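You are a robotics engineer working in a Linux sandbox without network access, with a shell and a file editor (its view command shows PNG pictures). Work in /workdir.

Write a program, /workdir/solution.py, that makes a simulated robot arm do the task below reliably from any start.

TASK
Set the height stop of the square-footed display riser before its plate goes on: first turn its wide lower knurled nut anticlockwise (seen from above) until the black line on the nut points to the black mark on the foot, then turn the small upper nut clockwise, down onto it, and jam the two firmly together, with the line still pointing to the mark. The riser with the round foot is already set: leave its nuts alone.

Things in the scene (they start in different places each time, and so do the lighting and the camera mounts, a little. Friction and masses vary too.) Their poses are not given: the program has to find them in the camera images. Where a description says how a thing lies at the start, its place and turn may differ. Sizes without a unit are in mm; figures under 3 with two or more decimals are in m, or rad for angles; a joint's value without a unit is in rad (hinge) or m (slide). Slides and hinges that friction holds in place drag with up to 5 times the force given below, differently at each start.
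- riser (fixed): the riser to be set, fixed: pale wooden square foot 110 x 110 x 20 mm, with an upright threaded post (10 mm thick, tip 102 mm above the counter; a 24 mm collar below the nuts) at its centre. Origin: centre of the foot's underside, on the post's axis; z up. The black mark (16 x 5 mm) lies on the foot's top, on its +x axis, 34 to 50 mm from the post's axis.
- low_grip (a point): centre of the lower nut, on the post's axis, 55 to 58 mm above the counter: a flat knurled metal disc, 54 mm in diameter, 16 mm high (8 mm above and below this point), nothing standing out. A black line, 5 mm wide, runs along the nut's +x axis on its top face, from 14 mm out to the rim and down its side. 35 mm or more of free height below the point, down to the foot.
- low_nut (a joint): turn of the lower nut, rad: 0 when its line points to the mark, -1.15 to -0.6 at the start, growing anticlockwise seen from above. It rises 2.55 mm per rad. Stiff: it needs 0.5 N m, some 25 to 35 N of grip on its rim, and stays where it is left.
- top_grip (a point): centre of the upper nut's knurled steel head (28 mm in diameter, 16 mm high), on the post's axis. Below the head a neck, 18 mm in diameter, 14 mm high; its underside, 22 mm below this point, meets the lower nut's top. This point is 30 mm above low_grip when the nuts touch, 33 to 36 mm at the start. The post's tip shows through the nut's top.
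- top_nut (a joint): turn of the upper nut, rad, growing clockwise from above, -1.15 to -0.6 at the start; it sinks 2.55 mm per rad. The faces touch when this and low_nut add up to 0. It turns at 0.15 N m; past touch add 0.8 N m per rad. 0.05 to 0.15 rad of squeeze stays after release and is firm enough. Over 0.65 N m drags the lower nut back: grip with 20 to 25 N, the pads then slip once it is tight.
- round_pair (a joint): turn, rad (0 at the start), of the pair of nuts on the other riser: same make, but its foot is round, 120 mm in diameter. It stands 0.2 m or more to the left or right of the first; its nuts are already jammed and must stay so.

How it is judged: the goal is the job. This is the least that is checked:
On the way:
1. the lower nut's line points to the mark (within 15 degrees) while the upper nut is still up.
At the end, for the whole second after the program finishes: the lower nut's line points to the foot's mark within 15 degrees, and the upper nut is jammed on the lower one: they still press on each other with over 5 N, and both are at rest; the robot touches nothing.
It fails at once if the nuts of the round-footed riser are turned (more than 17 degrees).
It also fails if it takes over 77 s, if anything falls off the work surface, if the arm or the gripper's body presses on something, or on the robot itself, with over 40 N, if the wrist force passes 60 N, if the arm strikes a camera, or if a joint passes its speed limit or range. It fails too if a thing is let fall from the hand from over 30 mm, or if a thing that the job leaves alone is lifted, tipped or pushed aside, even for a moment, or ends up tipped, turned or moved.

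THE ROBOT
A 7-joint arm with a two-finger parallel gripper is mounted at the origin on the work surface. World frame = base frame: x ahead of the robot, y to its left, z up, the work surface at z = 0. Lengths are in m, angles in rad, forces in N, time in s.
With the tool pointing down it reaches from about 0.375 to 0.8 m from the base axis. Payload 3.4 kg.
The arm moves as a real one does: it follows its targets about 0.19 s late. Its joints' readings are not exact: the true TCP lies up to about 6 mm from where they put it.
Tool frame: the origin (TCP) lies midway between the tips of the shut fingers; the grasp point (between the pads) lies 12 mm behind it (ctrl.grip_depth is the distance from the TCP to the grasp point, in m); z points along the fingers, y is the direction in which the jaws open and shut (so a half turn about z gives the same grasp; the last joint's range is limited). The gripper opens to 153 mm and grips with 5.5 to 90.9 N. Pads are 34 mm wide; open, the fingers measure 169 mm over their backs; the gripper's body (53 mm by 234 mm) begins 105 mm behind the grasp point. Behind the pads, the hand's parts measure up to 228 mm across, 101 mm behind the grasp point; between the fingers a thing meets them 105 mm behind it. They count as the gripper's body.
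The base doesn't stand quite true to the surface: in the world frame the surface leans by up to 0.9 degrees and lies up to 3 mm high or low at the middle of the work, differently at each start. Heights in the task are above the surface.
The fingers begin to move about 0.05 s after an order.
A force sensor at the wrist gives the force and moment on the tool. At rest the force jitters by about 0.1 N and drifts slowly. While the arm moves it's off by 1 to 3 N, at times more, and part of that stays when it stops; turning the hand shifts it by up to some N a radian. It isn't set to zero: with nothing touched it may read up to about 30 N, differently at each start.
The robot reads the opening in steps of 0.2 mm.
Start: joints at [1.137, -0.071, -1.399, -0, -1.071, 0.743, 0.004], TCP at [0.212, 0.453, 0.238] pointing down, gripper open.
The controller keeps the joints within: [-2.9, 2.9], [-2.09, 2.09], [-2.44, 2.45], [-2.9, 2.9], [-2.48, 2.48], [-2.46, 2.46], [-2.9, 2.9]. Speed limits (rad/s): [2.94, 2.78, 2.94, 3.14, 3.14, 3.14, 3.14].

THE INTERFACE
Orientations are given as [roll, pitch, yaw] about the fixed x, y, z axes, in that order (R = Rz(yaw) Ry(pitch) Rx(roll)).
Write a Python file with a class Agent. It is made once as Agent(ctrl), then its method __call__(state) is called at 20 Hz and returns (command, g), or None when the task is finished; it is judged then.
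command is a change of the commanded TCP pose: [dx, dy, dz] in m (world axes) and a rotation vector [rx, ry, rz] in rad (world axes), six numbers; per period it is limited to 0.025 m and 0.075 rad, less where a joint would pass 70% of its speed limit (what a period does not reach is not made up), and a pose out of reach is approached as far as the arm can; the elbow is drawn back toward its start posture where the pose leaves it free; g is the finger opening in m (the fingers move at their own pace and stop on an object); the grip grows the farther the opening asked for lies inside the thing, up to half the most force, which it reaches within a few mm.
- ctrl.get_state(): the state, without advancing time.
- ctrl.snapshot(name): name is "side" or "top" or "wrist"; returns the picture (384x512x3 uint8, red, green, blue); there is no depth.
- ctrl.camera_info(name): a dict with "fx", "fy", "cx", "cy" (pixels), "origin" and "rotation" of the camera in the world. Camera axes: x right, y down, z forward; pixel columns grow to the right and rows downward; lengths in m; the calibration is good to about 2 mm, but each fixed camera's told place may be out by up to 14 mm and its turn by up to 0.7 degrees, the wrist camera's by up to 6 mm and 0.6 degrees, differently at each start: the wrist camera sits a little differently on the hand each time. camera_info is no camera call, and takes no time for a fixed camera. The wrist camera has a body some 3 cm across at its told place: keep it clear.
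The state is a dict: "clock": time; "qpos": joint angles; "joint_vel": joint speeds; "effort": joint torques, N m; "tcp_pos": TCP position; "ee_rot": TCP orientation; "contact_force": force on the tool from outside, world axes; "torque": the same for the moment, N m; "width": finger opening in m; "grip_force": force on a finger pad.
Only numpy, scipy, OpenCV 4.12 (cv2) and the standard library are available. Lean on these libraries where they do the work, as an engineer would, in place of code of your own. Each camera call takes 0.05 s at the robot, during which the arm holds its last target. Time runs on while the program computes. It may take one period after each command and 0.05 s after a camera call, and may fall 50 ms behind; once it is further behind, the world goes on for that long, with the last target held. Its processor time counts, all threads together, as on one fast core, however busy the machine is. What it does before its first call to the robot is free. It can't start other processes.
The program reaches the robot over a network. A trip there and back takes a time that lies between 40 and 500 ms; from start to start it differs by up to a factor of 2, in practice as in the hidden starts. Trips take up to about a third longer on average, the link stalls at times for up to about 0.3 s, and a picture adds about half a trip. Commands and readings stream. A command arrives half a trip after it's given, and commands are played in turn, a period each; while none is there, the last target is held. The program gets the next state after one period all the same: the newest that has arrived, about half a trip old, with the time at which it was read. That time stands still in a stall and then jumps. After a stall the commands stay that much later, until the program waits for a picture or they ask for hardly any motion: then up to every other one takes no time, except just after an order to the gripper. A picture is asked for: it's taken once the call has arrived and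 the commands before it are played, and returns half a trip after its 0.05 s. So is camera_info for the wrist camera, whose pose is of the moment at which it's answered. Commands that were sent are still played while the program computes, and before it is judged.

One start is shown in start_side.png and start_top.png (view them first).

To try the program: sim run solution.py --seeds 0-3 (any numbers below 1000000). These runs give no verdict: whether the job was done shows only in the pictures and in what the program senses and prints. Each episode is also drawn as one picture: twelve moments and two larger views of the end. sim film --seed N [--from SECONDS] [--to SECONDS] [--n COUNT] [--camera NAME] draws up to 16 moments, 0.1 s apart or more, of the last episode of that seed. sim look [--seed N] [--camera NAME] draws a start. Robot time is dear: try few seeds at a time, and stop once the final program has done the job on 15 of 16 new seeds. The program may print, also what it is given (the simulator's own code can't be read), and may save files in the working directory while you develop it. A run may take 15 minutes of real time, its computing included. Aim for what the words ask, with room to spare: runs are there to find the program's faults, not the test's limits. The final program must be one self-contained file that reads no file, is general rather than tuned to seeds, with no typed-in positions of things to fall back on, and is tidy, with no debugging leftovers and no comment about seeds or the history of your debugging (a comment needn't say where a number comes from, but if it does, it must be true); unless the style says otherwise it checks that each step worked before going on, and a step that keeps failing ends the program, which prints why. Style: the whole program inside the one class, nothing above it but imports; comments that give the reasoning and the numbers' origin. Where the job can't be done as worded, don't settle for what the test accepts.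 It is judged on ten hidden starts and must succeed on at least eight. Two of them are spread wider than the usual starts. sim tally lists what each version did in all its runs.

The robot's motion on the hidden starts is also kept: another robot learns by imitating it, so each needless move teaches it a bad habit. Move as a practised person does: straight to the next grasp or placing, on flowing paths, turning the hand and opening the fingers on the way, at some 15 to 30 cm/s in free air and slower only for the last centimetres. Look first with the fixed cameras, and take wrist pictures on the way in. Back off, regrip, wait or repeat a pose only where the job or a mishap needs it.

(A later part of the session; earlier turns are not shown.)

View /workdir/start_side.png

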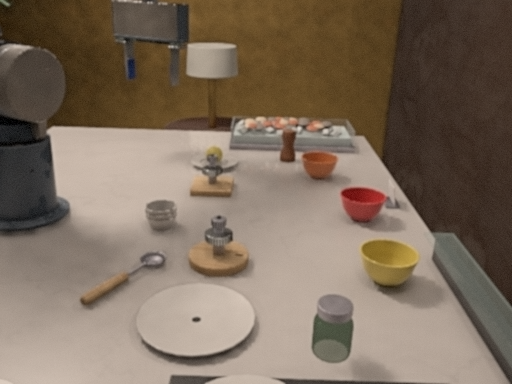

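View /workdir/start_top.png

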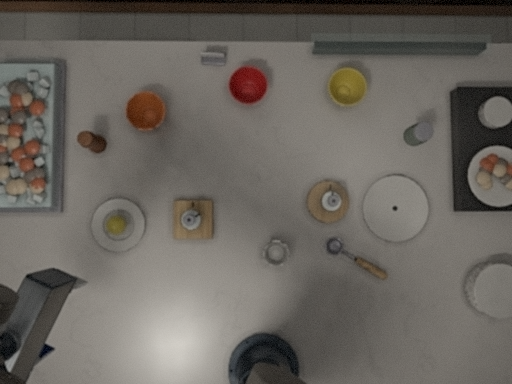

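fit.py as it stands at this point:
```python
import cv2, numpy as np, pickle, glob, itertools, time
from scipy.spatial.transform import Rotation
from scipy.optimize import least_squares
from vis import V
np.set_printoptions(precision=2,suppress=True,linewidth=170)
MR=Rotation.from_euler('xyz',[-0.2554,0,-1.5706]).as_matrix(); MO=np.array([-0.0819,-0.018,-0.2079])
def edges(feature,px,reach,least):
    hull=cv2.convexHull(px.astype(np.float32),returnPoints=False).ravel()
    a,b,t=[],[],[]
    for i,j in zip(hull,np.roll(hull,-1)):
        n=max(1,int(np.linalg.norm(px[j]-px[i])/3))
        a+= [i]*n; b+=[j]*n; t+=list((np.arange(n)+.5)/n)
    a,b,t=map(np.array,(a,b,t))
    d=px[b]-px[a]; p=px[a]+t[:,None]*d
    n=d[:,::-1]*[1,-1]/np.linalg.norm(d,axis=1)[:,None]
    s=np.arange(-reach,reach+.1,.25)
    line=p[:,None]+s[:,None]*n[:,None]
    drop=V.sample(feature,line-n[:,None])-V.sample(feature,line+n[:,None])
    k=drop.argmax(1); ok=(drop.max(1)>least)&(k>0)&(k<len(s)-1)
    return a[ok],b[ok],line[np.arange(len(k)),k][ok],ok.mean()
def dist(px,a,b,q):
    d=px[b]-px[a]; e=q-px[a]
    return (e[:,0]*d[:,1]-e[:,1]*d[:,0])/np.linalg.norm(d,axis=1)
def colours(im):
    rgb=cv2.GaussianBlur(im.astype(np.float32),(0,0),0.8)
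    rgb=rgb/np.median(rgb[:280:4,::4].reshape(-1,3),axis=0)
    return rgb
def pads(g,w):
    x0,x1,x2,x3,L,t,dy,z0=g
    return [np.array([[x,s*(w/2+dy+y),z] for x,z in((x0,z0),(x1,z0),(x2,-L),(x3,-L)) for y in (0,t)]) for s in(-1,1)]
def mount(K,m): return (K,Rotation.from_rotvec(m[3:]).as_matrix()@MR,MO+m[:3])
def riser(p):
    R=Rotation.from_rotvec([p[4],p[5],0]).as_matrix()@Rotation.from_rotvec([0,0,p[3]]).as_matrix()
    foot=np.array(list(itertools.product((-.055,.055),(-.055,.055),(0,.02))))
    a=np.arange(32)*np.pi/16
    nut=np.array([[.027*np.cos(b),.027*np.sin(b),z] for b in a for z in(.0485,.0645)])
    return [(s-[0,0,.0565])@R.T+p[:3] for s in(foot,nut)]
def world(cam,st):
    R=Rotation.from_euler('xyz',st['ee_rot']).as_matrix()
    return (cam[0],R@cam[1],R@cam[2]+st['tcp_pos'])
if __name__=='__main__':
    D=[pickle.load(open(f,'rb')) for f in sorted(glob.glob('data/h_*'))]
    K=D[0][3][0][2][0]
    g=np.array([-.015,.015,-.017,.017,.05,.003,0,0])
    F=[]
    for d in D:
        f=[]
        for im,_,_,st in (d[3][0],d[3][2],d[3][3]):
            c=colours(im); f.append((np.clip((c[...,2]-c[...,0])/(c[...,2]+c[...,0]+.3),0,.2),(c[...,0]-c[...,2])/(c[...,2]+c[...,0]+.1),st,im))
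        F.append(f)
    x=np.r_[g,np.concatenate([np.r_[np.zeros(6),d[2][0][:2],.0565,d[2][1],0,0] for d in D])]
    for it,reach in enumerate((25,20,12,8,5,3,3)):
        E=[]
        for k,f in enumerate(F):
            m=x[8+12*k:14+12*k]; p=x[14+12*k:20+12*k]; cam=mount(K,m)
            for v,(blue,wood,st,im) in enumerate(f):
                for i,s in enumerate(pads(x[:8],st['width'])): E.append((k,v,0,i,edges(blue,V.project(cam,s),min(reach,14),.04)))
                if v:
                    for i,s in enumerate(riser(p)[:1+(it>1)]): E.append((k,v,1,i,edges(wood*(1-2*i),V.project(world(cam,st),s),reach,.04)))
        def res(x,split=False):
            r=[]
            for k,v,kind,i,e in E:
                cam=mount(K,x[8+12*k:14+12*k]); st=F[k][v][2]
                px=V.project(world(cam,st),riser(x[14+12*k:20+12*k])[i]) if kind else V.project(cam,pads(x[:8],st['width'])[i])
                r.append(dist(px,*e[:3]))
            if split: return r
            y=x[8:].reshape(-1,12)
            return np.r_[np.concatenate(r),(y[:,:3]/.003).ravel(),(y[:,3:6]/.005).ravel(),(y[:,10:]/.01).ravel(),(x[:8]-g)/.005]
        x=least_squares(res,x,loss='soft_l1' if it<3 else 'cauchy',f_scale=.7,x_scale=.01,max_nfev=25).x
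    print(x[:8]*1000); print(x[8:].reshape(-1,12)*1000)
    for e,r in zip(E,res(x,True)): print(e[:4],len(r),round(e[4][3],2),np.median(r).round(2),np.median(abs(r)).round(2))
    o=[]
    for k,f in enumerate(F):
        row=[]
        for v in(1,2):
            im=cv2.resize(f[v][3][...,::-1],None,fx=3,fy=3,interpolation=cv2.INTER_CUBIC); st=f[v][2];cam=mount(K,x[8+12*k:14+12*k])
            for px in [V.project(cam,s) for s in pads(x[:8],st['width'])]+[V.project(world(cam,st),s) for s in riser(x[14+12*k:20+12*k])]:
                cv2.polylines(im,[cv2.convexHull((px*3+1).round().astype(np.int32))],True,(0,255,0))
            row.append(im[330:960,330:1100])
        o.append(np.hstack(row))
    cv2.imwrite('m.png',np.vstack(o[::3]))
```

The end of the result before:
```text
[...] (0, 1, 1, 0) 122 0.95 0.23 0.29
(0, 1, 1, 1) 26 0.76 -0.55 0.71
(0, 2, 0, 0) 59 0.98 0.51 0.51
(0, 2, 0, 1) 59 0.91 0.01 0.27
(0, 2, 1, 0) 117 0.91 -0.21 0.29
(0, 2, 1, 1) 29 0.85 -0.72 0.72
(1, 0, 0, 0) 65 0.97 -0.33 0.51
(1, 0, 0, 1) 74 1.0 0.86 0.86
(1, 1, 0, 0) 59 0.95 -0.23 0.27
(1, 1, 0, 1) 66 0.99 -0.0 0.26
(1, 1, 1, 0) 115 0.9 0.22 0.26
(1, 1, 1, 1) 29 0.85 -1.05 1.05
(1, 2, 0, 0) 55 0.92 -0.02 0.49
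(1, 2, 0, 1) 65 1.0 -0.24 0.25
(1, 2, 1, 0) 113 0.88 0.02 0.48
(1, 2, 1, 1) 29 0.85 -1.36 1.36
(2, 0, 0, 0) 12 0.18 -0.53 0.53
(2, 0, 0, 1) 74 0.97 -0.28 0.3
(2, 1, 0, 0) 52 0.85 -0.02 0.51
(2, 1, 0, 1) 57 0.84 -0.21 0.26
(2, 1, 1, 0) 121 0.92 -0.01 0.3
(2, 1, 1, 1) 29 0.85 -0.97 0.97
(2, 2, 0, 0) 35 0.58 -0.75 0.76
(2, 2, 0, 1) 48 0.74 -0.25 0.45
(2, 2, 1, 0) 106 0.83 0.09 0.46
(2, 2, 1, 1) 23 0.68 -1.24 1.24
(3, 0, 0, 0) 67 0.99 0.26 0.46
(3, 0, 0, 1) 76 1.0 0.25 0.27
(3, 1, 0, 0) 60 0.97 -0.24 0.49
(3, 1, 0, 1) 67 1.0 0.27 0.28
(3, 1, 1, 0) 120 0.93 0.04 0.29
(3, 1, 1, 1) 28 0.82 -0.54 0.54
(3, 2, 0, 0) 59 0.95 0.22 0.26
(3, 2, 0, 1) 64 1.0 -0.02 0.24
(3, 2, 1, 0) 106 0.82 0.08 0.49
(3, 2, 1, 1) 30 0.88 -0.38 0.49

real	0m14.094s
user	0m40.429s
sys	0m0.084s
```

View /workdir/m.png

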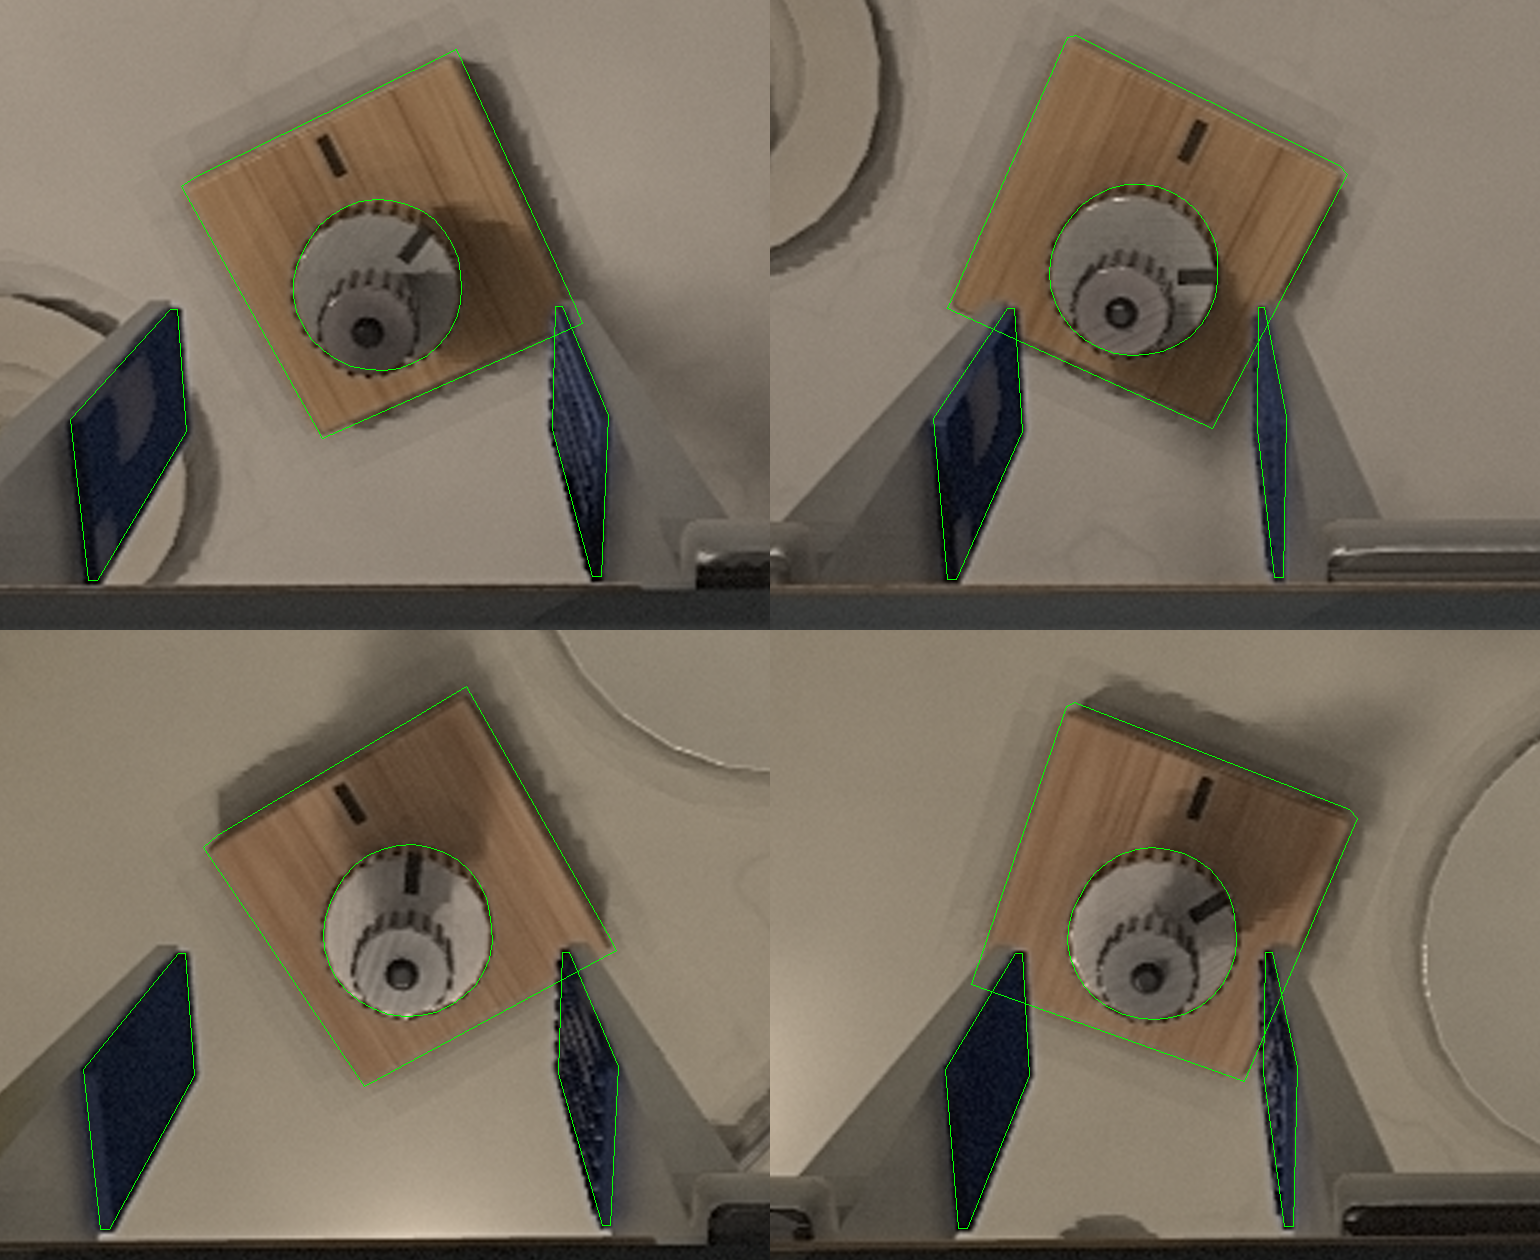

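```bash
cd /workdir; python3 - <<'E'
s=open('fit.py').read()
s=s.replace("[[.027*np.cos(b),.027*np.sin(b),z] for b in a for z in(.0485,.0645)]","[[.005*np.cos(b),.005*np.sin(b),z] for b in a[::2] for z in(.102,)]")
s=s.replace("(c[...,2]+c[...,0]+.1),st,im))","(c[...,2]+c[...,0]+.1),st,im,-c[...,0]))").replace("(blue,wood,st,im)","(blue,wood,st,im,dark)")
s=s.replace("edges(blue,V","edges(blue if it<3 else dark,V").replace("edges(wood*(1-2*i),","edges(dark if i else wood,").replace("1+(it>1)","1+(it>3)").replace("(0,0),0.8","(0,0),0.6")
open('fit.py','w').write(s)
E
OMP_NUM_THREADS=1 python3 fit.py
```

View /workdir/m.png

```text
[-15.    16.51 -15.58  16.33  64.31   2.67   0.    -3.54]
[[   1.27    1.12    1.38    4.89   -2.83    3.    423.08  193.1    53.15  -12.25   30.54  -15.92]
 [  -4.7     0.83   -1.21   -4.69    4.9    -1.43  487.04 -191.21   57.03 -321.01  -20.22  -62.07]
 [  -2.37   -3.6     0.17    2.13    2.05    4.75  518.42  179.65   57.44  829.2   -13.51   21.61]
 [  -2.49    3.04    0.78    7.36   -2.06    4.58  529.21 -242.     57.06 -575.92    4.89   16.63]]
(0, 0, 0, 0) 68 0.99 -0.28 0.28
(0, 0, 0, 1) 77 0.97 0.26 0.27
(0, 1, 0, 0) 63 0.98 -0.02 0.25
(0, 1, 0, 1) 69 1.0 0.01 0.25
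(0, 1, 1, 0) 122 0.95 0.0 0.26
(0, 1, 1, 1) 7 0.44 0.34 1.31
(0, 2, 0, 0) 63 1.0 0.25 0.26
(0, 2, 0, 1) 65 0.98 0.01 0.25
(0, 2, 1, 0) 117 0.9 -0.03 0.31
(0, 2, 1, 1) 7 0.44 -0.57 1.29
(1, 0, 0, 0) 65 0.96 -0.25 0.48
(1, 0, 0, 1) 73 0.96 0.25 0.25
(1, 1, 0, 0) 62 0.98 -0.01 0.25
(1, 1, 0, 1) 68 1.0 -0.01 0.24
(1, 1, 1, 0) 117 0.92 0.03 0.27
(1, 1, 1, 1) 8 0.5 0.55 0.55
(1, 2, 0, 0) 61 0.98 0.01 0.26
(1, 2, 0, 1) 66 1.0 -0.01 0.25
(1, 2, 1, 0) 111 0.88 -0.04 0.26
(1, 2, 1, 1) 7 0.44 0.62 0.62
(2, 0, 0, 0) 68 1.0 -0.49 0.49
(2, 0, 0, 1) 78 1.0 0.22 0.26
(2, 1, 0, 0) 63 1.0 -0.24 0.25
(2, 1, 0, 1) 70 1.0 0.02 0.25
(2, 1, 1, 0) 123 0.94 -0.02 0.46
(2, 1, 1, 1) 16 1.0 -0.0 0.25
(2, 2, 0, 0) 62 1.0 0.0 0.25
(2, 2, 0, 1) 66 1.0 0.01 0.24
(2, 2, 1, 0) 105 0.81 0.2 0.3
(2, 2, 1, 1) 16 1.0 -0.23 0.23
(3, 0, 0, 0) 70 1.0 -0.26 0.27
(3, 0, 0, 1) 77 0.99 0.23 0.3
(3, 1, 0, 0) 63 1.0 -0.02 0.25
(3, 1, 0, 1) 67 0.99 0.02 0.26
(3, 1, 1, 0) 122 0.94 -0.0 0.27
(3, 1, 1, 1) 16 1.0 -0.02 0.23
(3, 2, 0, 0) 62 1.0 0.01 0.25
(3, 2, 0, 1) 66 1.0 -0.01 0.24
(3, 2, 1, 0) 106 0.82 0.0 0.53
(3, 2, 1, 1) 16 1.0 -0.2 0.21
```

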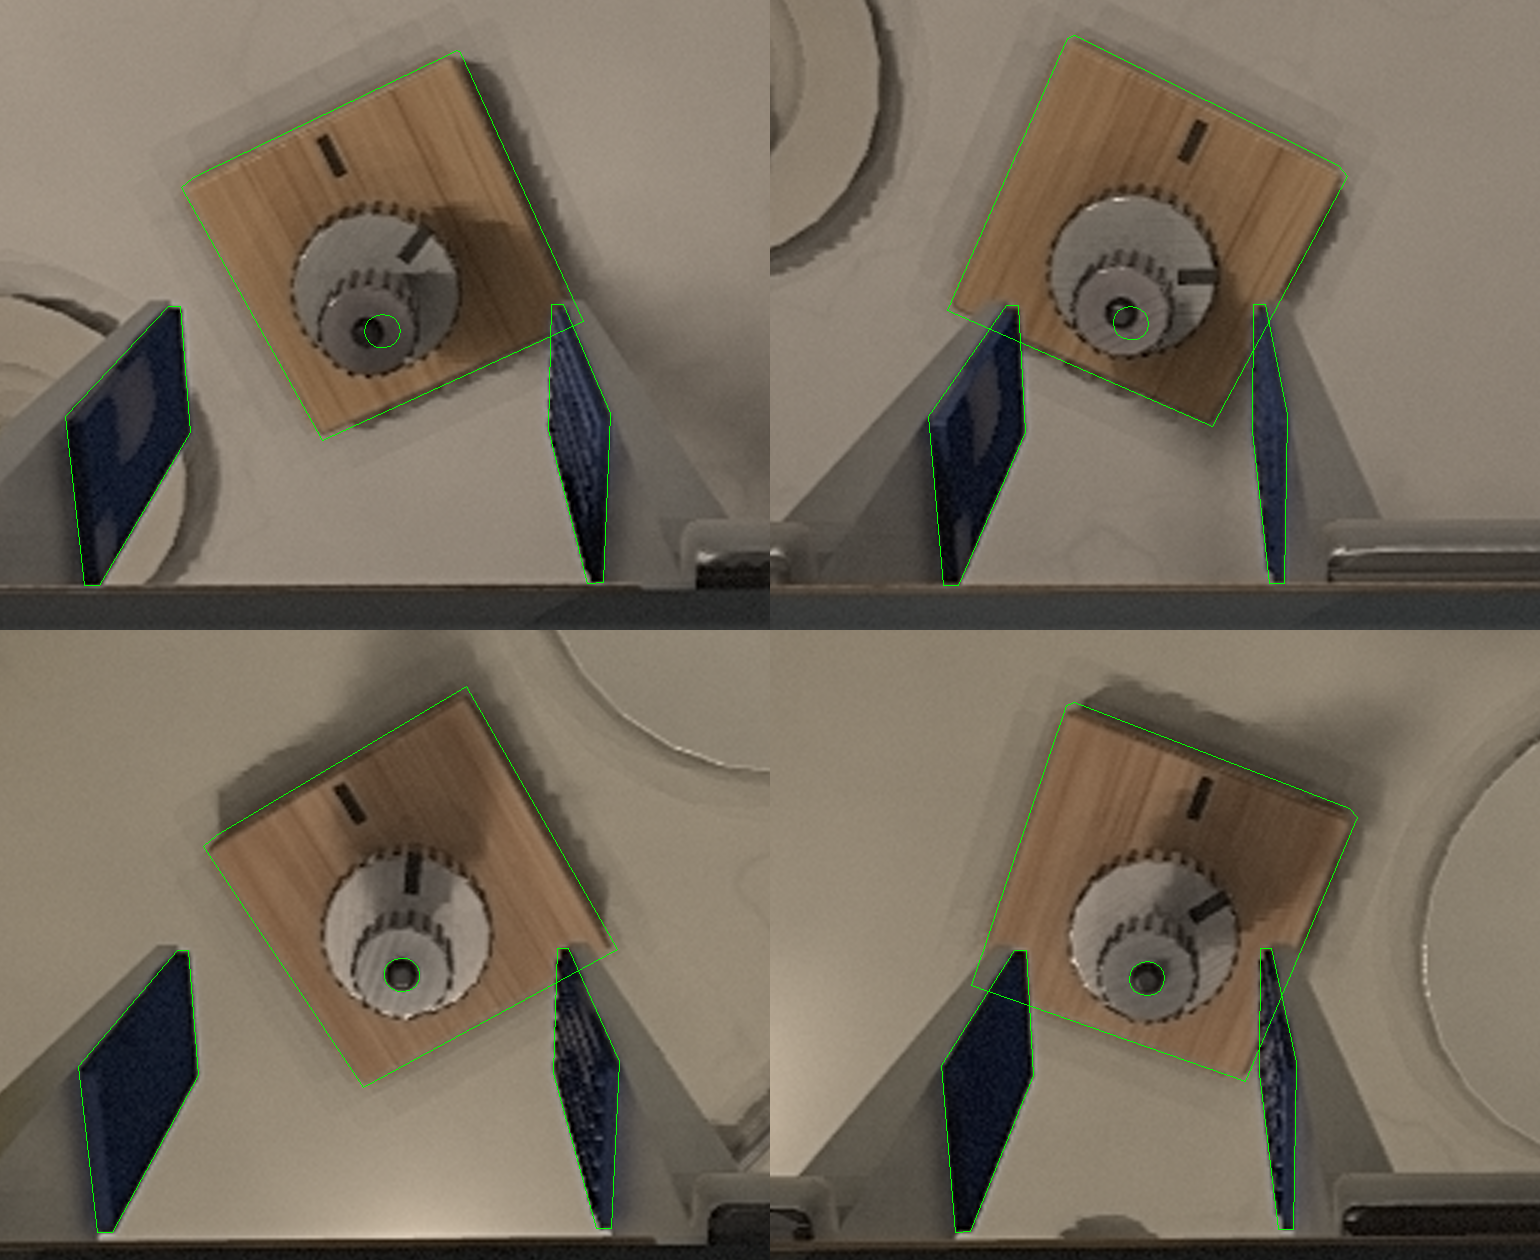

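```bash
cd /workdir; python3 - <<'E'
s=open('fit.py').read()
s=s.replace("(y[:,10:]/.01)","(y[:,10:]/(.0001 if it<4 else .005))").replace("(25,20,12,8,5,3,3)","(25,20,12,8,5,3,3,3)")
open('fit.py','w').write(s)
E
OMP_NUM_THREADS=1 python3 fit.py | grep -v "^(., ., 0"
```

```text
[-14.89  16.6  -15.35  16.54  64.17   2.67   0.01  -3.41]
[[   1.59    1.06    1.42    4.61   -3.84    3.09  423.99  195.04   53.5    -8.91   -9.33   -2.46]
 [  -3.94    0.82   -1.41   -4.73    1.37   -1.47  491.66 -192.94   55.71 -319.59   15.88   17.18]
 [  -2.03   -3.65    0.2     2.03    1.02    5.    518.41  179.62   57.32  829.53  -12.88   20.8 ]
 [  -2.13    3.      0.81    7.25   -3.26    4.74  529.24 -241.98   56.9  -576.52    3.9    15.38]]
(0, 1, 1, 0) 123 0.95 0.2 0.28
(0, 1, 1, 1) 16 1.0 -0.24 0.24
(0, 2, 1, 0) 116 0.9 -0.25 0.46
(0, 2, 1, 1) 16 1.0 -0.26 0.26
(1, 1, 1, 0) 115 0.9 0.04 0.3
(1, 1, 1, 1) 15 0.94 -0.18 0.19
(1, 2, 1, 0) 113 0.88 -0.02 0.5
(1, 2, 1, 1) 16 1.0 -0.27 0.27
(2, 1, 1, 0) 123 0.94 -0.04 0.47
(2, 1, 1, 1) 16 1.0 0.0 0.24
(2, 2, 1, 0) 105 0.81 0.24 0.3
(2, 2, 1, 1) 16 1.0 -0.26 0.26
(3, 1, 1, 0) 122 0.94 -0.01 0.26
(3, 1, 1, 1) 16 1.0 -0.0 0.25
(3, 2, 1, 0) 104 0.81 -0.01 0.5
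(3, 2, 1, 1) 16 1.0 -0.25 0.25
```

```bash
cd /workdir; cat > solution.py <<'E'
import itertools

import cv2
import numpy as np
from scipy.ndimage import map_coordinates
from scipy.optimize import least_squares
from scipy.spatial.transform import Rotation


class Agent:
    """Sets the square riser's lower nut to its mark and jams the upper nut on it.

    The hand points down throughout, so its pose is a position and a bearing:
    the direction from the TCP to the wrist camera, seen from above.
    """

    class Failure(Exception):
        """A step that did not work; the message says why."""

    PERIOD = 0.05

    FOOT_HALF, FOOT_TOP, ROUND_FOOT_RADIUS = 0.055, 0.020, 0.060
    POST_RADIUS, POST_TIP = 0.005, 0.102
    LOW_DIAMETER, LOW_HEIGHT, LOW_FACE = 0.054, 0.0565, 0.065
    TOP_DIAMETER, TOP_HEIGHT = 0.028, 0.091
    LEAD = 0.00255

    PAD_X, PAD_Z, PAD_THICKNESS = (-0.0151, 0.0166), (-0.0642, -0.0034), 0.0027

    HOVER = 0.14
    OPEN = 0.085

    def __init__(self, ctrl):
        self.ctrl = ctrl
        self.steps = self.job()

    def __call__(self, state):
        self.state = state
        return next(self.steps, None)

    # ---------------------------------------------------------------- the job

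    def job(self):
        self.pos = np.array(self.state["tcp_pos"], float)
        self.bearing = self.read_bearing()
        self.opening = self.state["width"]
        try:
            yield from self.approach()
            yield from self.set_lower_nut()
            yield from self.jam_upper_nut()
        except self.Failure as why:
            print("Stopped:", why)

    def approach(self):
        self.mount = self.told_mount()
        picture = self.ctrl.snapshot("top")
        camera = self.camera(self.ctrl.camera_info("top"))
        self.foot, self.mark = self.find_foot(picture, camera, (0.5, 0.0), (0.4, 0.6))
        self.mark = self.find_mark(picture, camera)
        azimuth = np.arctan2(self.foot[1], self.foot[0])
        bearing = azimuth + np.clip(self.wrap(self.mark - 0.45 - azimuth), -1.7, 1.5)
        yield from self.travel(np.r_[self.foot[:2], self.HOVER], bearing, self.OPEN)
        self.look(True)

    def set_lower_nut(self):
        yield from self.descend(self.grasp_pose(self.LOW_HEIGHT))
        yield from self.grip(self.LOW_DIAMETER, 35)
        yield from self.turn(-self.line, 0.9)
        self.look(False)

    def jam_upper_nut(self):
        yield from self.hold(0.2, 0.066)
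        yield from self.line_to(np.r_[self.pos[:2], self.grasp_pose(self.TOP_HEIGHT)[2]], 0.6)
        yield from self.grip(self.TOP_DIAMETER, 22)
        yield from self.turn(-1.6, 0.6)
        yield from self.hold(0.5, self.opening)
        yield from self.hold(0.4, 0.07)
        yield from self.line_to(np.r_[self.pos[:2], self.HOVER], 0.7)
        self.look(False)

    def grip(self, diameter, force):
        yield from self.hold(0.8, diameter + 0.002)
        for k in range(14):
            yield from self.hold(0.2, diameter + 0.001 - 0.0004 * k)
            if self.state["grip_force"] > force - 3:
                break
        yield from self.hold(0.5, self.opening)

    def turn(self, angle, speed):
        start, done = self.pos.copy(), 0
        bearing = self.bearing
        for u in self.profile(abs(angle) / speed):
            yield self.step(start + [0, 0, self.LEAD * angle * u], bearing + angle * u)
            if np.linalg.norm(self.state["contact_force"]) > 55:
                raise self.Failure("force")

    def grasp_pose(self, height):
        return self.axis_point(height) - [0, 0, self.ctrl.grip_depth]

    # ----------------------------------------------------------------- motion

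    @staticmethod
    def wrap(angle):
        return (angle + np.pi) % (2 * np.pi) - np.pi

    def read_bearing(self):
        return self.wrap(self.state["ee_rot"][2] + np.pi)

    def step(self, pos, bearing):
        command = np.r_[pos - self.pos, 0, 0, bearing - self.bearing]
        self.pos, self.bearing = np.array(pos), bearing
        return command, self.opening

    def profile(self, cruise_time, ramp=0.3):
        ramp_steps = round(ramp / self.PERIOD)
        speed = np.convolve(np.ones(int(np.ceil(cruise_time / self.PERIOD)) or 1), np.hanning(ramp_steps + 2)[1:-1])
        return np.cumsum(speed) / speed.sum()

    def hold(self, seconds, opening):
        self.opening = opening
        for _ in range(round(seconds / self.PERIOD)):
            yield self.step(self.pos, self.bearing)

    def line_to(self, goal, seconds):
        start = self.pos
        for u in self.profile(seconds - 0.3):
            yield self.step(start + u * (goal - start), self.bearing)

    def travel(self, goal, bearing, opening):
        def polar(p):
            return np.array([np.hypot(p[0], p[1]), np.arctan2(p[1], p[0]), p[2]])

        start = np.r_[polar(self.pos), self.bearing, self.opening]
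        change = np.r_[polar(goal), bearing, opening] - start
        length = np.linalg.norm(change[:3] * [1, start[0] + change[0] / 2, 1])
        for u in self.profile(max(length / 0.28, abs(change[3]) / 1.2), ramp=0.8):
            radius, azimuth, z, heading, self.opening = start + u * change
            yield self.step([radius * np.cos(azimuth), radius * np.sin(azimuth), z], heading)

    def descend(self, goal):
        start = self.pos
        for u in self.profile(0.55, ramp=0.7):
            across = 1 - (1 - u) ** 3
            yield self.step(start + (goal - start) * [across, across, u], self.bearing)

    # ----------------------------------------------------------------- vision

    @staticmethod
    def camera(info):
        matrix = np.array([[info["fx"], 0, info["cx"]], [0, info["fy"], info["cy"]], [0, 0, 1]])
        return matrix, Rotation.from_euler("xyz", info["rotation"]).as_matrix(), np.array(info["origin"])

    def told_mount(self):
        matrix, rotation, origin = self.camera(self.ctrl.camera_info("wrist"))
        hand = Rotation.from_euler("xyz", self.state["ee_rot"]).as_matrix()
        return matrix, hand.T @ rotation, hand.T @ (origin - self.state["tcp_pos"])

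    @staticmethod
    def project(camera, points):
        matrix, rotation, origin = camera
        rays = (points - origin) @ rotation @ matrix.T
        return rays[..., :2] / rays[..., 2:]

    @staticmethod
    def sample(image, pixels):
        return map_coordinates(image, [pixels[..., 1], pixels[..., 0]], order=1, mode="nearest")

    @staticmethod
    def balance(picture):
        rgb = cv2.GaussianBlur(picture.astype(np.float32), (0, 0), 0.6)
        return rgb / np.median(rgb[80:280:4, ::4], axis=(0, 1))

    @staticmethod
    def warmth(rgb):
        return (rgb[..., 0] - rgb[..., 2]) / (rgb[..., 0] + rgb[..., 2] + 0.1)

    def find_foot(self, picture, camera, middle, extent):
        cell, half = 0.003, 28
        x, y = np.meshgrid(*[np.arange(m - e, m + e, cell) for m, e in zip(middle, extent)], indexing="ij")
        plane = np.dstack([x, y, np.full_like(x, self.FOOT_TOP)])
        warmth = self.sample(self.warmth(self.balance(picture)), self.project(camera, plane))
        wood = np.clip((warmth - 0.04) / 0.11, 0, 1)
        u, v = np.mgrid[-half:half + 1, -half:half + 1] * cell
        radius = np.hypot(u, v)

        def match(depth):
            shape = np.clip(0.5 + np.minimum(depth, radius - self.LOW_DIAMETER / 2) / cell, 0, 1)
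            return 1 - cv2.matchTemplate(wood, shape.astype(np.float32), cv2.TM_SQDIFF) / np.sum(shape ** 2)

        yaws = np.radians(np.arange(0, 90, 7.5))
        squares = np.array([
            match(self.FOOT_HALF - np.maximum(abs(u * c + v * s), abs(v * c - u * s)))
            for c, s in zip(np.cos(yaws), np.sin(yaws))])
        disc = cv2.dilate(match(self.ROUND_FOOT_RADIUS - radius), np.ones((7, 7)))
        score = squares.max(axis=0)
        score[score < disc] = 0
        i, j = np.unravel_index(score.argmax(), score.shape)
        self.note("foot", score[i, j], disc[i, j])
        if score[i, j] < 0.5:
            raise self.Failure("no square wooden foot in view")
        return plane[i + half, j + half] - [0, 0, self.FOOT_TOP], yaws[squares[:, i, j].argmax()]

    def stripe_contrast(self, picture, camera, centre, angles, radii, shifts=(0.0,)):
        grey = picture.astype(np.float32).mean(axis=2) + 1
        a, shift, side, r = np.ix_(angles, shifts, [-0.006, -0.0015, 0, 0.0015, 0.006], np.linspace(*radii, 8))
        x, y = r * np.cos(a) - (shift + side) * np.sin(a), r * np.sin(a) + (shift + side) * np.cos(a)
        level = np.log(self.sample(grey, self.project(camera, centre + np.stack([x, y, 0 * x], axis=-1))))
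        contrast = np.minimum(level[:, :, 0], level[:, :, -1]) - level[:, :, 1:-1].mean(axis=2)
        return contrast.mean(axis=2).max(axis=1)

    def find_mark(self, picture, camera):
        sides = self.mark + np.arange(4) * np.pi / 2
        contrast = self.stripe_contrast(picture, camera, self.foot + [0, 0, self.FOOT_TOP], sides,
                                        (0.038, 0.049), np.linspace(-0.006, 0.006, 13))
        self.note("mark", contrast)
        if contrast.max() < 0.08:
            raise self.Failure("the mark on the foot can't be seen")
        return self.wrap(sides[contrast.argmax()])

    def find_edges(self, image, corners, reach):
        hull = cv2.convexHull(corners.astype(np.float32), returnPoints=False).ravel()
        first, second, share = [], [], []
        for i, j in zip(hull, np.roll(hull, -1)):
            count = max(1, int(np.linalg.norm(corners[j] - corners[i]) / 3))
            first += [i] * count
            second += [j] * count
            share += list((np.arange(count) + 0.5) / count)
        first, second = np.array(first), np.array(second)
        side = corners[second] - corners[first]
        points = corners[first] + np.array(share)[:, None] * side
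        outward = (side[:, ::-1] * [1, -1] / np.linalg.norm(side, axis=1)[:, None])[:, None]
        scan = points[:, None] + np.arange(-reach, reach + 0.1, 0.25)[:, None] * outward
        drop = self.sample(image, scan - outward) - self.sample(image, scan + outward)
        best = drop.argmax(axis=1)
        found = (drop.max(axis=1) > 0.04) & (best > 0) & (best < drop.shape[1] - 1)
        return first[found], second[found], scan[found, best[found]], len(first)

    def fit_outlines(self, outlines, spread, passes):
        change = np.zeros(len(spread))
        for image, reach in passes:
            edges = [self.find_edges(image, corners, reach) for corners in outlines(change * spread)]

            def misses(change):
                distances = []
                for corners, (first, second, points, _) in zip(outlines(change * spread), edges):
                    side, offset = corners[second] - corners[first], points - corners[first]
                    distances.append((offset[:, 0] * side[:, 1] - offset[:, 1] * side[:, 0])
                                     / np.linalg.norm(side, axis=1))
                return np.concatenate(distances + [change])

            fit = least_squares(misses, change, loss="soft_l1" if reach > 4 else "cauchy",
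                                f_scale=0.7, ftol=1e-3, max_nfev=15)
            change = fit.x
        agreement = np.sum(abs(fit.fun[:-len(spread)]) < 1.2) / sum(edge[3] for edge in edges)
        return change * spread, agreement

    def calibrate_mount(self, rgb, width):
        matrix, rotation, origin = self.mount
        pad = np.array(list(itertools.product(self.PAD_X, width / 2 + np.array([0, self.PAD_THICKNESS]), self.PAD_Z)))

        def shifted(change):
            return matrix, Rotation.from_rotvec(change[3:]).as_matrix() @ rotation, origin + change[:3]

        blue, dark = np.clip(-self.warmth(rgb), 0, 0.2), -rgb[..., 0]
        change, agreement = self.fit_outlines(
            lambda change: [self.project(shifted(change), pad * [1, side, 1]) for side in (-1, 1)],
            np.repeat([0.003, 0.004], 3), [(blue, 16), (blue, 8), (dark, 4), (dark, 2.5)])
        self.note("mount", change * 1000, agreement)
        if agreement < 0.6:
            raise self.Failure("the finger pads can't be made out in the wrist picture")
        self.mount = shifted(change)

    def fit_foot(self, rgb, camera):
        half = (-self.FOOT_HALF, self.FOOT_HALF)
        box = np.array(list(itertools.product(half, half, (0, self.FOOT_TOP))))

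        def outlines(change):
            turn = Rotation.from_rotvec([0, 0, self.mark + change[3]])
            return [self.project(camera, turn.apply(box) + self.foot + change[:3])]

        warmth = self.warmth(rgb)
        change, agreement = self.fit_outlines(outlines, np.array([0.01, 0.01, 0.006, 0.1]),
                                              [(warmth, 12), (warmth, 5), (warmth, 3)])
        self.note("footfit", (self.foot + change[:3]) * 1000, self.mark + change[3], agreement)
        if agreement < 0.45:
            raise self.Failure("the foot's outline can't be made out in the wrist picture")
        self.foot, self.mark = self.foot + change[:3], self.mark + change[3]

    def find_tip(self, rgb, camera):
        upright = self.foot + [0, 0, self.POST_TIP]
        offsets = np.arange(-0.004, 0.0041, 0.00025)
        dx, dy, r, a = np.ix_(offsets, offsets, self.POST_RADIUS + np.array([-0.001, 0.001]),
                              np.arange(16) * np.pi / 8)
        rings = np.stack(np.broadcast_arrays(dx + r * np.cos(a), dy + r * np.sin(a), 0.0), axis=-1)
        level = np.log(self.sample(rgb[..., 1], self.project(camera, upright + rings)) + 0.05).mean(axis=3)
        contrast = level[..., 1] - level[..., 0]
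        i, j = np.unravel_index(contrast.argmax(), contrast.shape)
        self.note("tip", offsets[i] * 1000, offsets[j] * 1000, contrast[i, j])
        return upright + [offsets[i], offsets[j], 0] if contrast[i, j] > 0.15 else upright

    def axis_point(self, height):
        share = (height - self.FOOT_TOP) / (self.POST_TIP - self.FOOT_TOP)
        return (1 - share) * (self.foot + [0, 0, self.FOOT_TOP]) + share * self.tip

    def find_line(self, picture, camera):
        turns = np.arange(-1.4, 0.5, 0.01)
        contrast = self.stripe_contrast(picture, camera, self.axis_point(self.LOW_FACE),
                                        self.mark + turns, (0.017, 0.025))
        peak = (contrast > 0.6 * contrast.max()) & (abs(turns - turns[contrast.argmax()]) < 0.15)
        self.note("line", turns[contrast.argmax()], contrast.max(), contrast[abs(turns - turns[contrast.argmax()]) > 0.25].max())
        if contrast.max() < 0.2:
            raise self.Failure("the line on the lower nut can't be seen")
        return np.average(turns[peak], weights=contrast[peak])

    def look(self, first):
        picture = self.ctrl.snapshot("wrist")
        self.state = self.ctrl.get_state()
        self.read_picture(picture, first)

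    def read_picture(self, picture, first):
        rgb = self.balance(picture)
        if first:
            self.calibrate_mount(rgb, self.state["width"])
        hand = Rotation.from_euler("xyz", self.state["ee_rot"]).as_matrix()
        camera = self.mount[0], hand @ self.mount[1], hand @ self.mount[2] + self.state["tcp_pos"]
        if first:
            self.foot, self.mark = self.find_foot(picture, camera, self.foot[:2], (0.135, 0.135))
        self.fit_foot(rgb, camera)
        if first:
            self.mark = self.find_mark(picture, camera)
        self.tip = self.find_tip(rgb, camera)
        self.line = self.find_line(picture, camera)
        self.note("axis", self.axis_point(self.LOW_HEIGHT) * 1000, "line", self.line)

    def note(self, *a):
        np.set_printoptions(precision=3, suppress=True)
        print(*[np.round(x, 3) if not isinstance(x, str) else x for x in a])
E
cat > offline.py <<'E'
import pickle,glob,time,numpy as np
from solution import Agent
from fit import MR,MO
for f in sorted(glob.glob('data/h_*')):
    top,tc,r,pics,log=pickle.load(open(f,'rb'))
    for im,st,cam,st2 in pics[1:3]:
        a=Agent(None); a.mount=(cam[0],MR,MO); a.state=st
        a.foot,a.mark=a.find_foot(top,tc,(.5,0),(.4,.6)); a.mark=a.find_mark(top,tc)
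        t=time.process_time(); a.read_picture(im,True); print('time',time.process_time()-t,'\n')
E
OMP_NUM_THREADS=1 python3 offline.py
```

```text
foot 0.9 0.775
mark [ 0.397  0.011 -0.097 -0.106]
mount [ 1.229  0.728  1.712  2.368 -0.766  3.284] 0.978
foot 0.802 0.689
footfit [424.766 193.003  -2.591] -0.019 0.8
mark [ 0.915  0.026 -0.009 -0.092]
tip -0.25 0.75 0.766
line -1.1 0.852 0.013
axis [424.654 193.337  53.909] line -1.104
time 0.04351994399999998 

foot 0.9 0.775
mark [ 0.397  0.011 -0.097 -0.106]
mount [ 1.359  0.571  1.683  1.865 -1.238  3.863] 0.978
foot 0.812 0.689
footfit [423.992 195.167  -2.342] -0.01 0.829
mark [ 0.911  0.025 -0.034 -0.058]
tip -0.25 0.75 0.742
line -1.1 0.838 -0.003
axis [423.881 195.5    54.158] line -1.096
time 0.04076197100000001 

foot 0.891 0.784
mark [0.006 0.03  0.017 0.45 ]
mount [-3.68   0.34  -1.408 -7.017 -0.167 -0.495] 0.985
foot 0.757 0.66
footfit [ 489.398 -197.329   -0.758] 1.236 0.844
mark [0.003 0.09  0.003 1.065]
tip 1.5 -1.5 0.764
line -0.81 0.841 0.019
axis [ 490.066 -197.997   55.742] line -0.828
time 0.04108778099999999 

foot 0.891 0.784
mark [0.006 0.03  0.017 0.45 ]
mount [-3.639  0.786 -1.552 -4.71  -0.517 -1.149] 0.985
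foot 0.748 0.678
footfit [ 491.249 -192.696    0.352] 1.249 0.859
mark [0.008 0.075 0.006 1.005]
tip 1.5 -1.5 0.638
line -0.81 0.823 -0.011
axis [ 491.916 -193.364   56.852] line -0.823
time 0.041371272000000014 

foot 0.928 0.822
mark [0.346 0.007 0.014 0.022]
mount [-1.75  -3.73   0.174  0.773 -0.493  3.687] 0.992
foot 0.804 0.663
footfit [518.558 176.4    -0.662] 0.827 0.845
mark [0.624 0.003 0.058 0.009]
tip 1.75 1.25 0.642
line -1.14 0.554 -0.028
axis [519.337 176.956  55.838] line -1.14
time 0.04160349200000002 

foot 0.928 0.822
mark [0.346 0.007 0.014 0.022]
mount [-1.784 -3.701  0.177  0.804 -0.308  3.491] 0.992
foot 0.8 0.667
footfit [517.4   179.013  -0.069] 0.834 0.837
mark [0.605 0.004 0.066 0.006]
tip 1.75 1.25 0.67
line -1.14 0.547 -0.039
axis [518.179 179.57   56.431] line -1.141
time 0.04092612200000001 

foot 0.856 0.748
mark [ 0.024 -0.009  0.003  0.377]
mount [-2.408  2.641  1.364  5.845 -0.92   6.079] 0.978
foot 0.779 0.677
footfit [ 526.404 -247.192   -0.41 ] 0.977 0.832
mark [ 0.006 -0.051 -0.01   1.011]
tip 1.5 -0.75 0.902
line -0.63 1.201 -0.014
axis [ 527.072 -247.526   56.09 ] line -0.625
time 0.04114615200000005 

foot 0.856 0.748
mark [ 0.024 -0.009  0.003  0.377]
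mount [-2.513  2.72   1.363  6.209 -0.531  5.996] 0.978
foot 0.765 0.669
footfit [ 528.326 -241.2      0.115] 0.992 0.831
mark [ 0.002 -0.013 -0.011  0.955]
tip 1.5 -0.5 0.956
line -0.61 1.163 -0.069
axis [ 528.994 -241.423   56.615] line -0.611
time 0.04084499100000005
```

```bash
cd /workdir; python3 - <<'E'
s=open('solution.py').read()
old=s[s.index("        for u in self.profile(max(length / 0.28"):s.index("    def descend")]
new='''        across = self.profile(max(length / 0.28, abs(change[3]) / 1.2), ramp=0.7)
        across = np.r_[across, np.ones(8)]
        down = self.profile(0.7, ramp=0.7)
        down = np.r_[np.zeros(len(across)), down][-len(across):]
        for u, w in zip(across, down):
            radius, azimuth, z, heading, self.opening = start + change * [u, u, w, u, u]
            yield self.step([radius * np.cos(azimuth), radius * np.sin(azimuth), z], heading)

'''
s=s.replace(old,new).replace("self.axis_point(height) - [0, 0, self.ctrl.grip_depth]","self.axis_point(height) - [0, 0, self.ctrl.grip_depth + 0.002]")
open('solution.py','w').write(s)
E
cat > mkdev.sh <<'E'
cat solution.py > dev.py
cat >> dev.py <<'F'

import pickle as _p
_Base = Agent
class _Ctrl:
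    def __init__(s, c): s.c = c; s.pics = []; s.infos = {}
    def __getattr__(s, n): return getattr(s.c, n)
    def camera_info(s, n):
        s.infos[n] = s.c.camera_info(n); return s.infos[n]
    def snapshot(s, n):
        im = s.c.snapshot(n); s.pics.append((n, im, s.c.get_state())); return im
class Agent(_Base):
    def __init__(s, ctrl):
        super().__init__(_Ctrl(ctrl)); s._log = []
    def __call__(s, st):
        r = super().__call__(st)
        g = s.steps; names = []
        while g is not None and getattr(g, 'gi_frame', None) is not None:
            names.append(g.gi_code.co_name); g = g.gi_yieldfrom
        s._log.append((st, s.pos.copy(), s.bearing, s.opening, '/'.join(names[1:])))
        if r is None:
            f = s._log[0][0]['contact_force']
            name = f'/workdir/data/r_{f[0]:.1f}_{f[1]:.1f}.pkl'; print(name)
            _p.dump((s._log, s.ctrl.pics, s.ctrl.infos), open(name, 'wb'))
        return r
F
E
cat > plot.py <<'E'
import pickle,sys,numpy as np,cv2
from scipy.spatial.transform import Rotation as R
def panel(t,ys,title,W=620,H=190):
    im=np.full((H,W,3),255,np.uint8); ys=np.array(ys); lo,hi=ys.min(),ys.max()+1e-6
    st=10**np.floor(np.log10(hi-lo)); st=st/5 if (hi-lo)/st<2 else st/2 if (hi-lo)/st<5 else st
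    X=lambda a:40+(a-t[0])/(t[-1]-t[0])*(W-45); Y=lambda y:H-14-(y-lo)/(hi-lo)*(H-30)
    for v in np.arange(np.ceil(lo/st)*st,hi,st):
        cv2.line(im,(40,int(Y(v))),(W,int(Y(v))),(220,)*3); cv2.putText(im,f'{round(v,3):g}',(0,int(Y(v))+3),0,.35,(0,0,0))
    for a in np.arange(np.ceil(t[0]),t[-1]):
        cv2.line(im,(int(X(a)),12),(int(X(a)),H-12),(220,)*3); cv2.putText(im,f'{a:g}',(int(X(a))-4,H-2),0,.35,(0,0,0))
    for y,c in zip(ys,[(0,0,255),(0,160,0),(255,0,0),(0,0,0)]): cv2.polylines(im,[np.c_[X(t),Y(y)].astype(np.int32)],False,c,1,cv2.LINE_AA)
    cv2.putText(im,title,(45,10),0,.4,(0,0,0)); return im
cols=[]
for f in sys.argv[1:]:
    L=pickle.load(open(f,'rb'))[0]
    i0=[i for i,l in enumerate(L) if 'descend' in l[4]][0]; L=L[i0:]
    g=lambda k:np.array([l[0][k] for l in L]); t=g('clock')
    Rs=R.from_euler('xyz',g('ee_rot')); F=Rs.inv().apply(g('contact_force')-g('contact_force')[0]); 
    b=np.unwrap(g('ee_rot')[:,2]+np.pi); bc=np.array([l[2] for l in L]); b-=np.round((b[0]-bc[0])/2/np.pi)*2*np.pi
    cols.append(np.vstack([panel(t,F.T,f+' F tool'),panel(t,[g('torque')[:,2]-g('torque')[0,2]],'Tz'),panel(t,[g('grip_force'),g('width')*1e3,[l[3]*1e3 for l in L]],'grip,width,cmd'),panel(t,[b,bc],'bearing'),panel(t,np.clip(Rs.inv().apply(g('tcp_pos')-np.array([l[1] for l in L]))*1e3,-3,3).T,'pos-cmd mm')]))
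cv2.imwrite('m.png',np.hstack(cols))
E
bash mkdev.sh; sim run dev.py --seeds 0-2; python3 plot.py data/r_*
```

View /workdir/m.png

```text
seed 0: ran (20.54 s, 0.11 s of it while the program computed)
  peaks (forces smoothed over 0.04 s; joint_speed as a share of its limit): {'wrist_N': 13.78, 'joint_speed': 0.26}
  printed:
    foot 0.856 0.745
    mark [ 0.006 -0.006  0.011  0.342]
    mount [-2.578  2.935  1.203  6.496 -0.682  4.665] 0.985
    foot 0.761 0.675
    footfit [ 528.815 -242.393    0.381] 0.998 0.806
    mark [ 0.006 -0.052 -0.002  1.046]
    tip 1.75 -0.75 0.837
    line -0.63 1.245 -0.1
    axis [ 529.594 -242.727   56.881] line -0.63
    footfit [ 526.501 -240.208   -1.791] -0.506 0.5
    tip 3.5 -1.5 1.057
    line -0.09 1.242 0.115
    axis [ 528.059 -240.875   54.709] line -0.086
    footfit [ 530.203 -240.093    5.957] -0.58 0.795
    tip 0.0 -1.0 0.497
    line -0.19 1.193 0.023
    axis [ 530.203 -240.538   62.457] line -0.185
    /workdir/data/r_2.7_5.2.pkl
seed 1: ran (19.16 s, 0.11 s of it while the program computed)
  peaks (forces smoothed over 0.04 s; joint_speed as a share of its limit): {'wrist_N': 15.16, 'joint_speed': 0.28}
  printed:
    foot 0.93 0.822
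    mark [0.353 0.008 0.024 0.013]
    mount [-1.646 -3.692  0.239  0.736 -0.731  3.857] 0.985
    foot 0.809 0.677
    footfit [518.338 178.846  -1.396] 0.833 0.853
    mark [ 0.607 -0.004  0.036  0.012]
    tip 1.25 1.25 0.627
    line -1.14 0.501 -0.027
    axis [518.894 179.403  55.104] line -1.145
    footfit [516.254 177.565  -2.898] 0.873 0.634
    tip 3.25 2.5 0.698
    line -0.11 0.891 0.131
    axis [517.701 178.677  53.602] line -0.098
    footfit [515.691 180.285   4.813] 0.833 0.87
    tip 2.25 0.0 0.705
    line -0.16 0.782 0.025
    axis [516.692 180.285  61.313] line -0.149
    /workdir/data/r_0.8_-5.0.pkl
seed 2: ran (20.63 s, 0.1 s of it while the program computed)
  peaks (forces smoothed over 0.04 s; joint_speed as a share of its limit): {'wrist_N': 16.15, 'joint_speed': 0.27}
  printed:
    foot 0.889 0.781
    mark [0.005 0.009 0.02  0.382]
    mount [-3.734  0.423 -1.438 -6.615 -0.081 -0.342] 0.977
    foot 0.749 0.675
    footfit [ 492.237 -193.67    -0.892] 1.247 0.866
    mark [ 0.002  0.144 -0.003  1.078]
    tip 1.25 -1.5 0.784
    line -0.8 0.806 0.022
    axis [ 492.793 -194.338   55.608] line -0.819
    footfit [ 489.999 -191.427   -3.641] -0.267 0.576
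    tip 2.75 -1.75 0.883
    line -0.11 0.948 0.119
    axis [ 491.223 -192.206   52.859] line -0.083
    footfit [ 489.558 -190.709    8.146] -0.326 0.864
    tip 0.5 -3.25 0.79
    line -0.02 0.988 -0.029
    axis [ 489.781 -192.156   64.646] line -0.024
    /workdir/data/r_-0.2_-1.9.pkl
seed 0 drawn, picture: /workdir/pics/film_9_0.png
seed 1 drawn, picture: /workdir/pics/film_9_1.png
seed 2 drawn, picture: /workdir/pics/film_9_2.png
3 run
```

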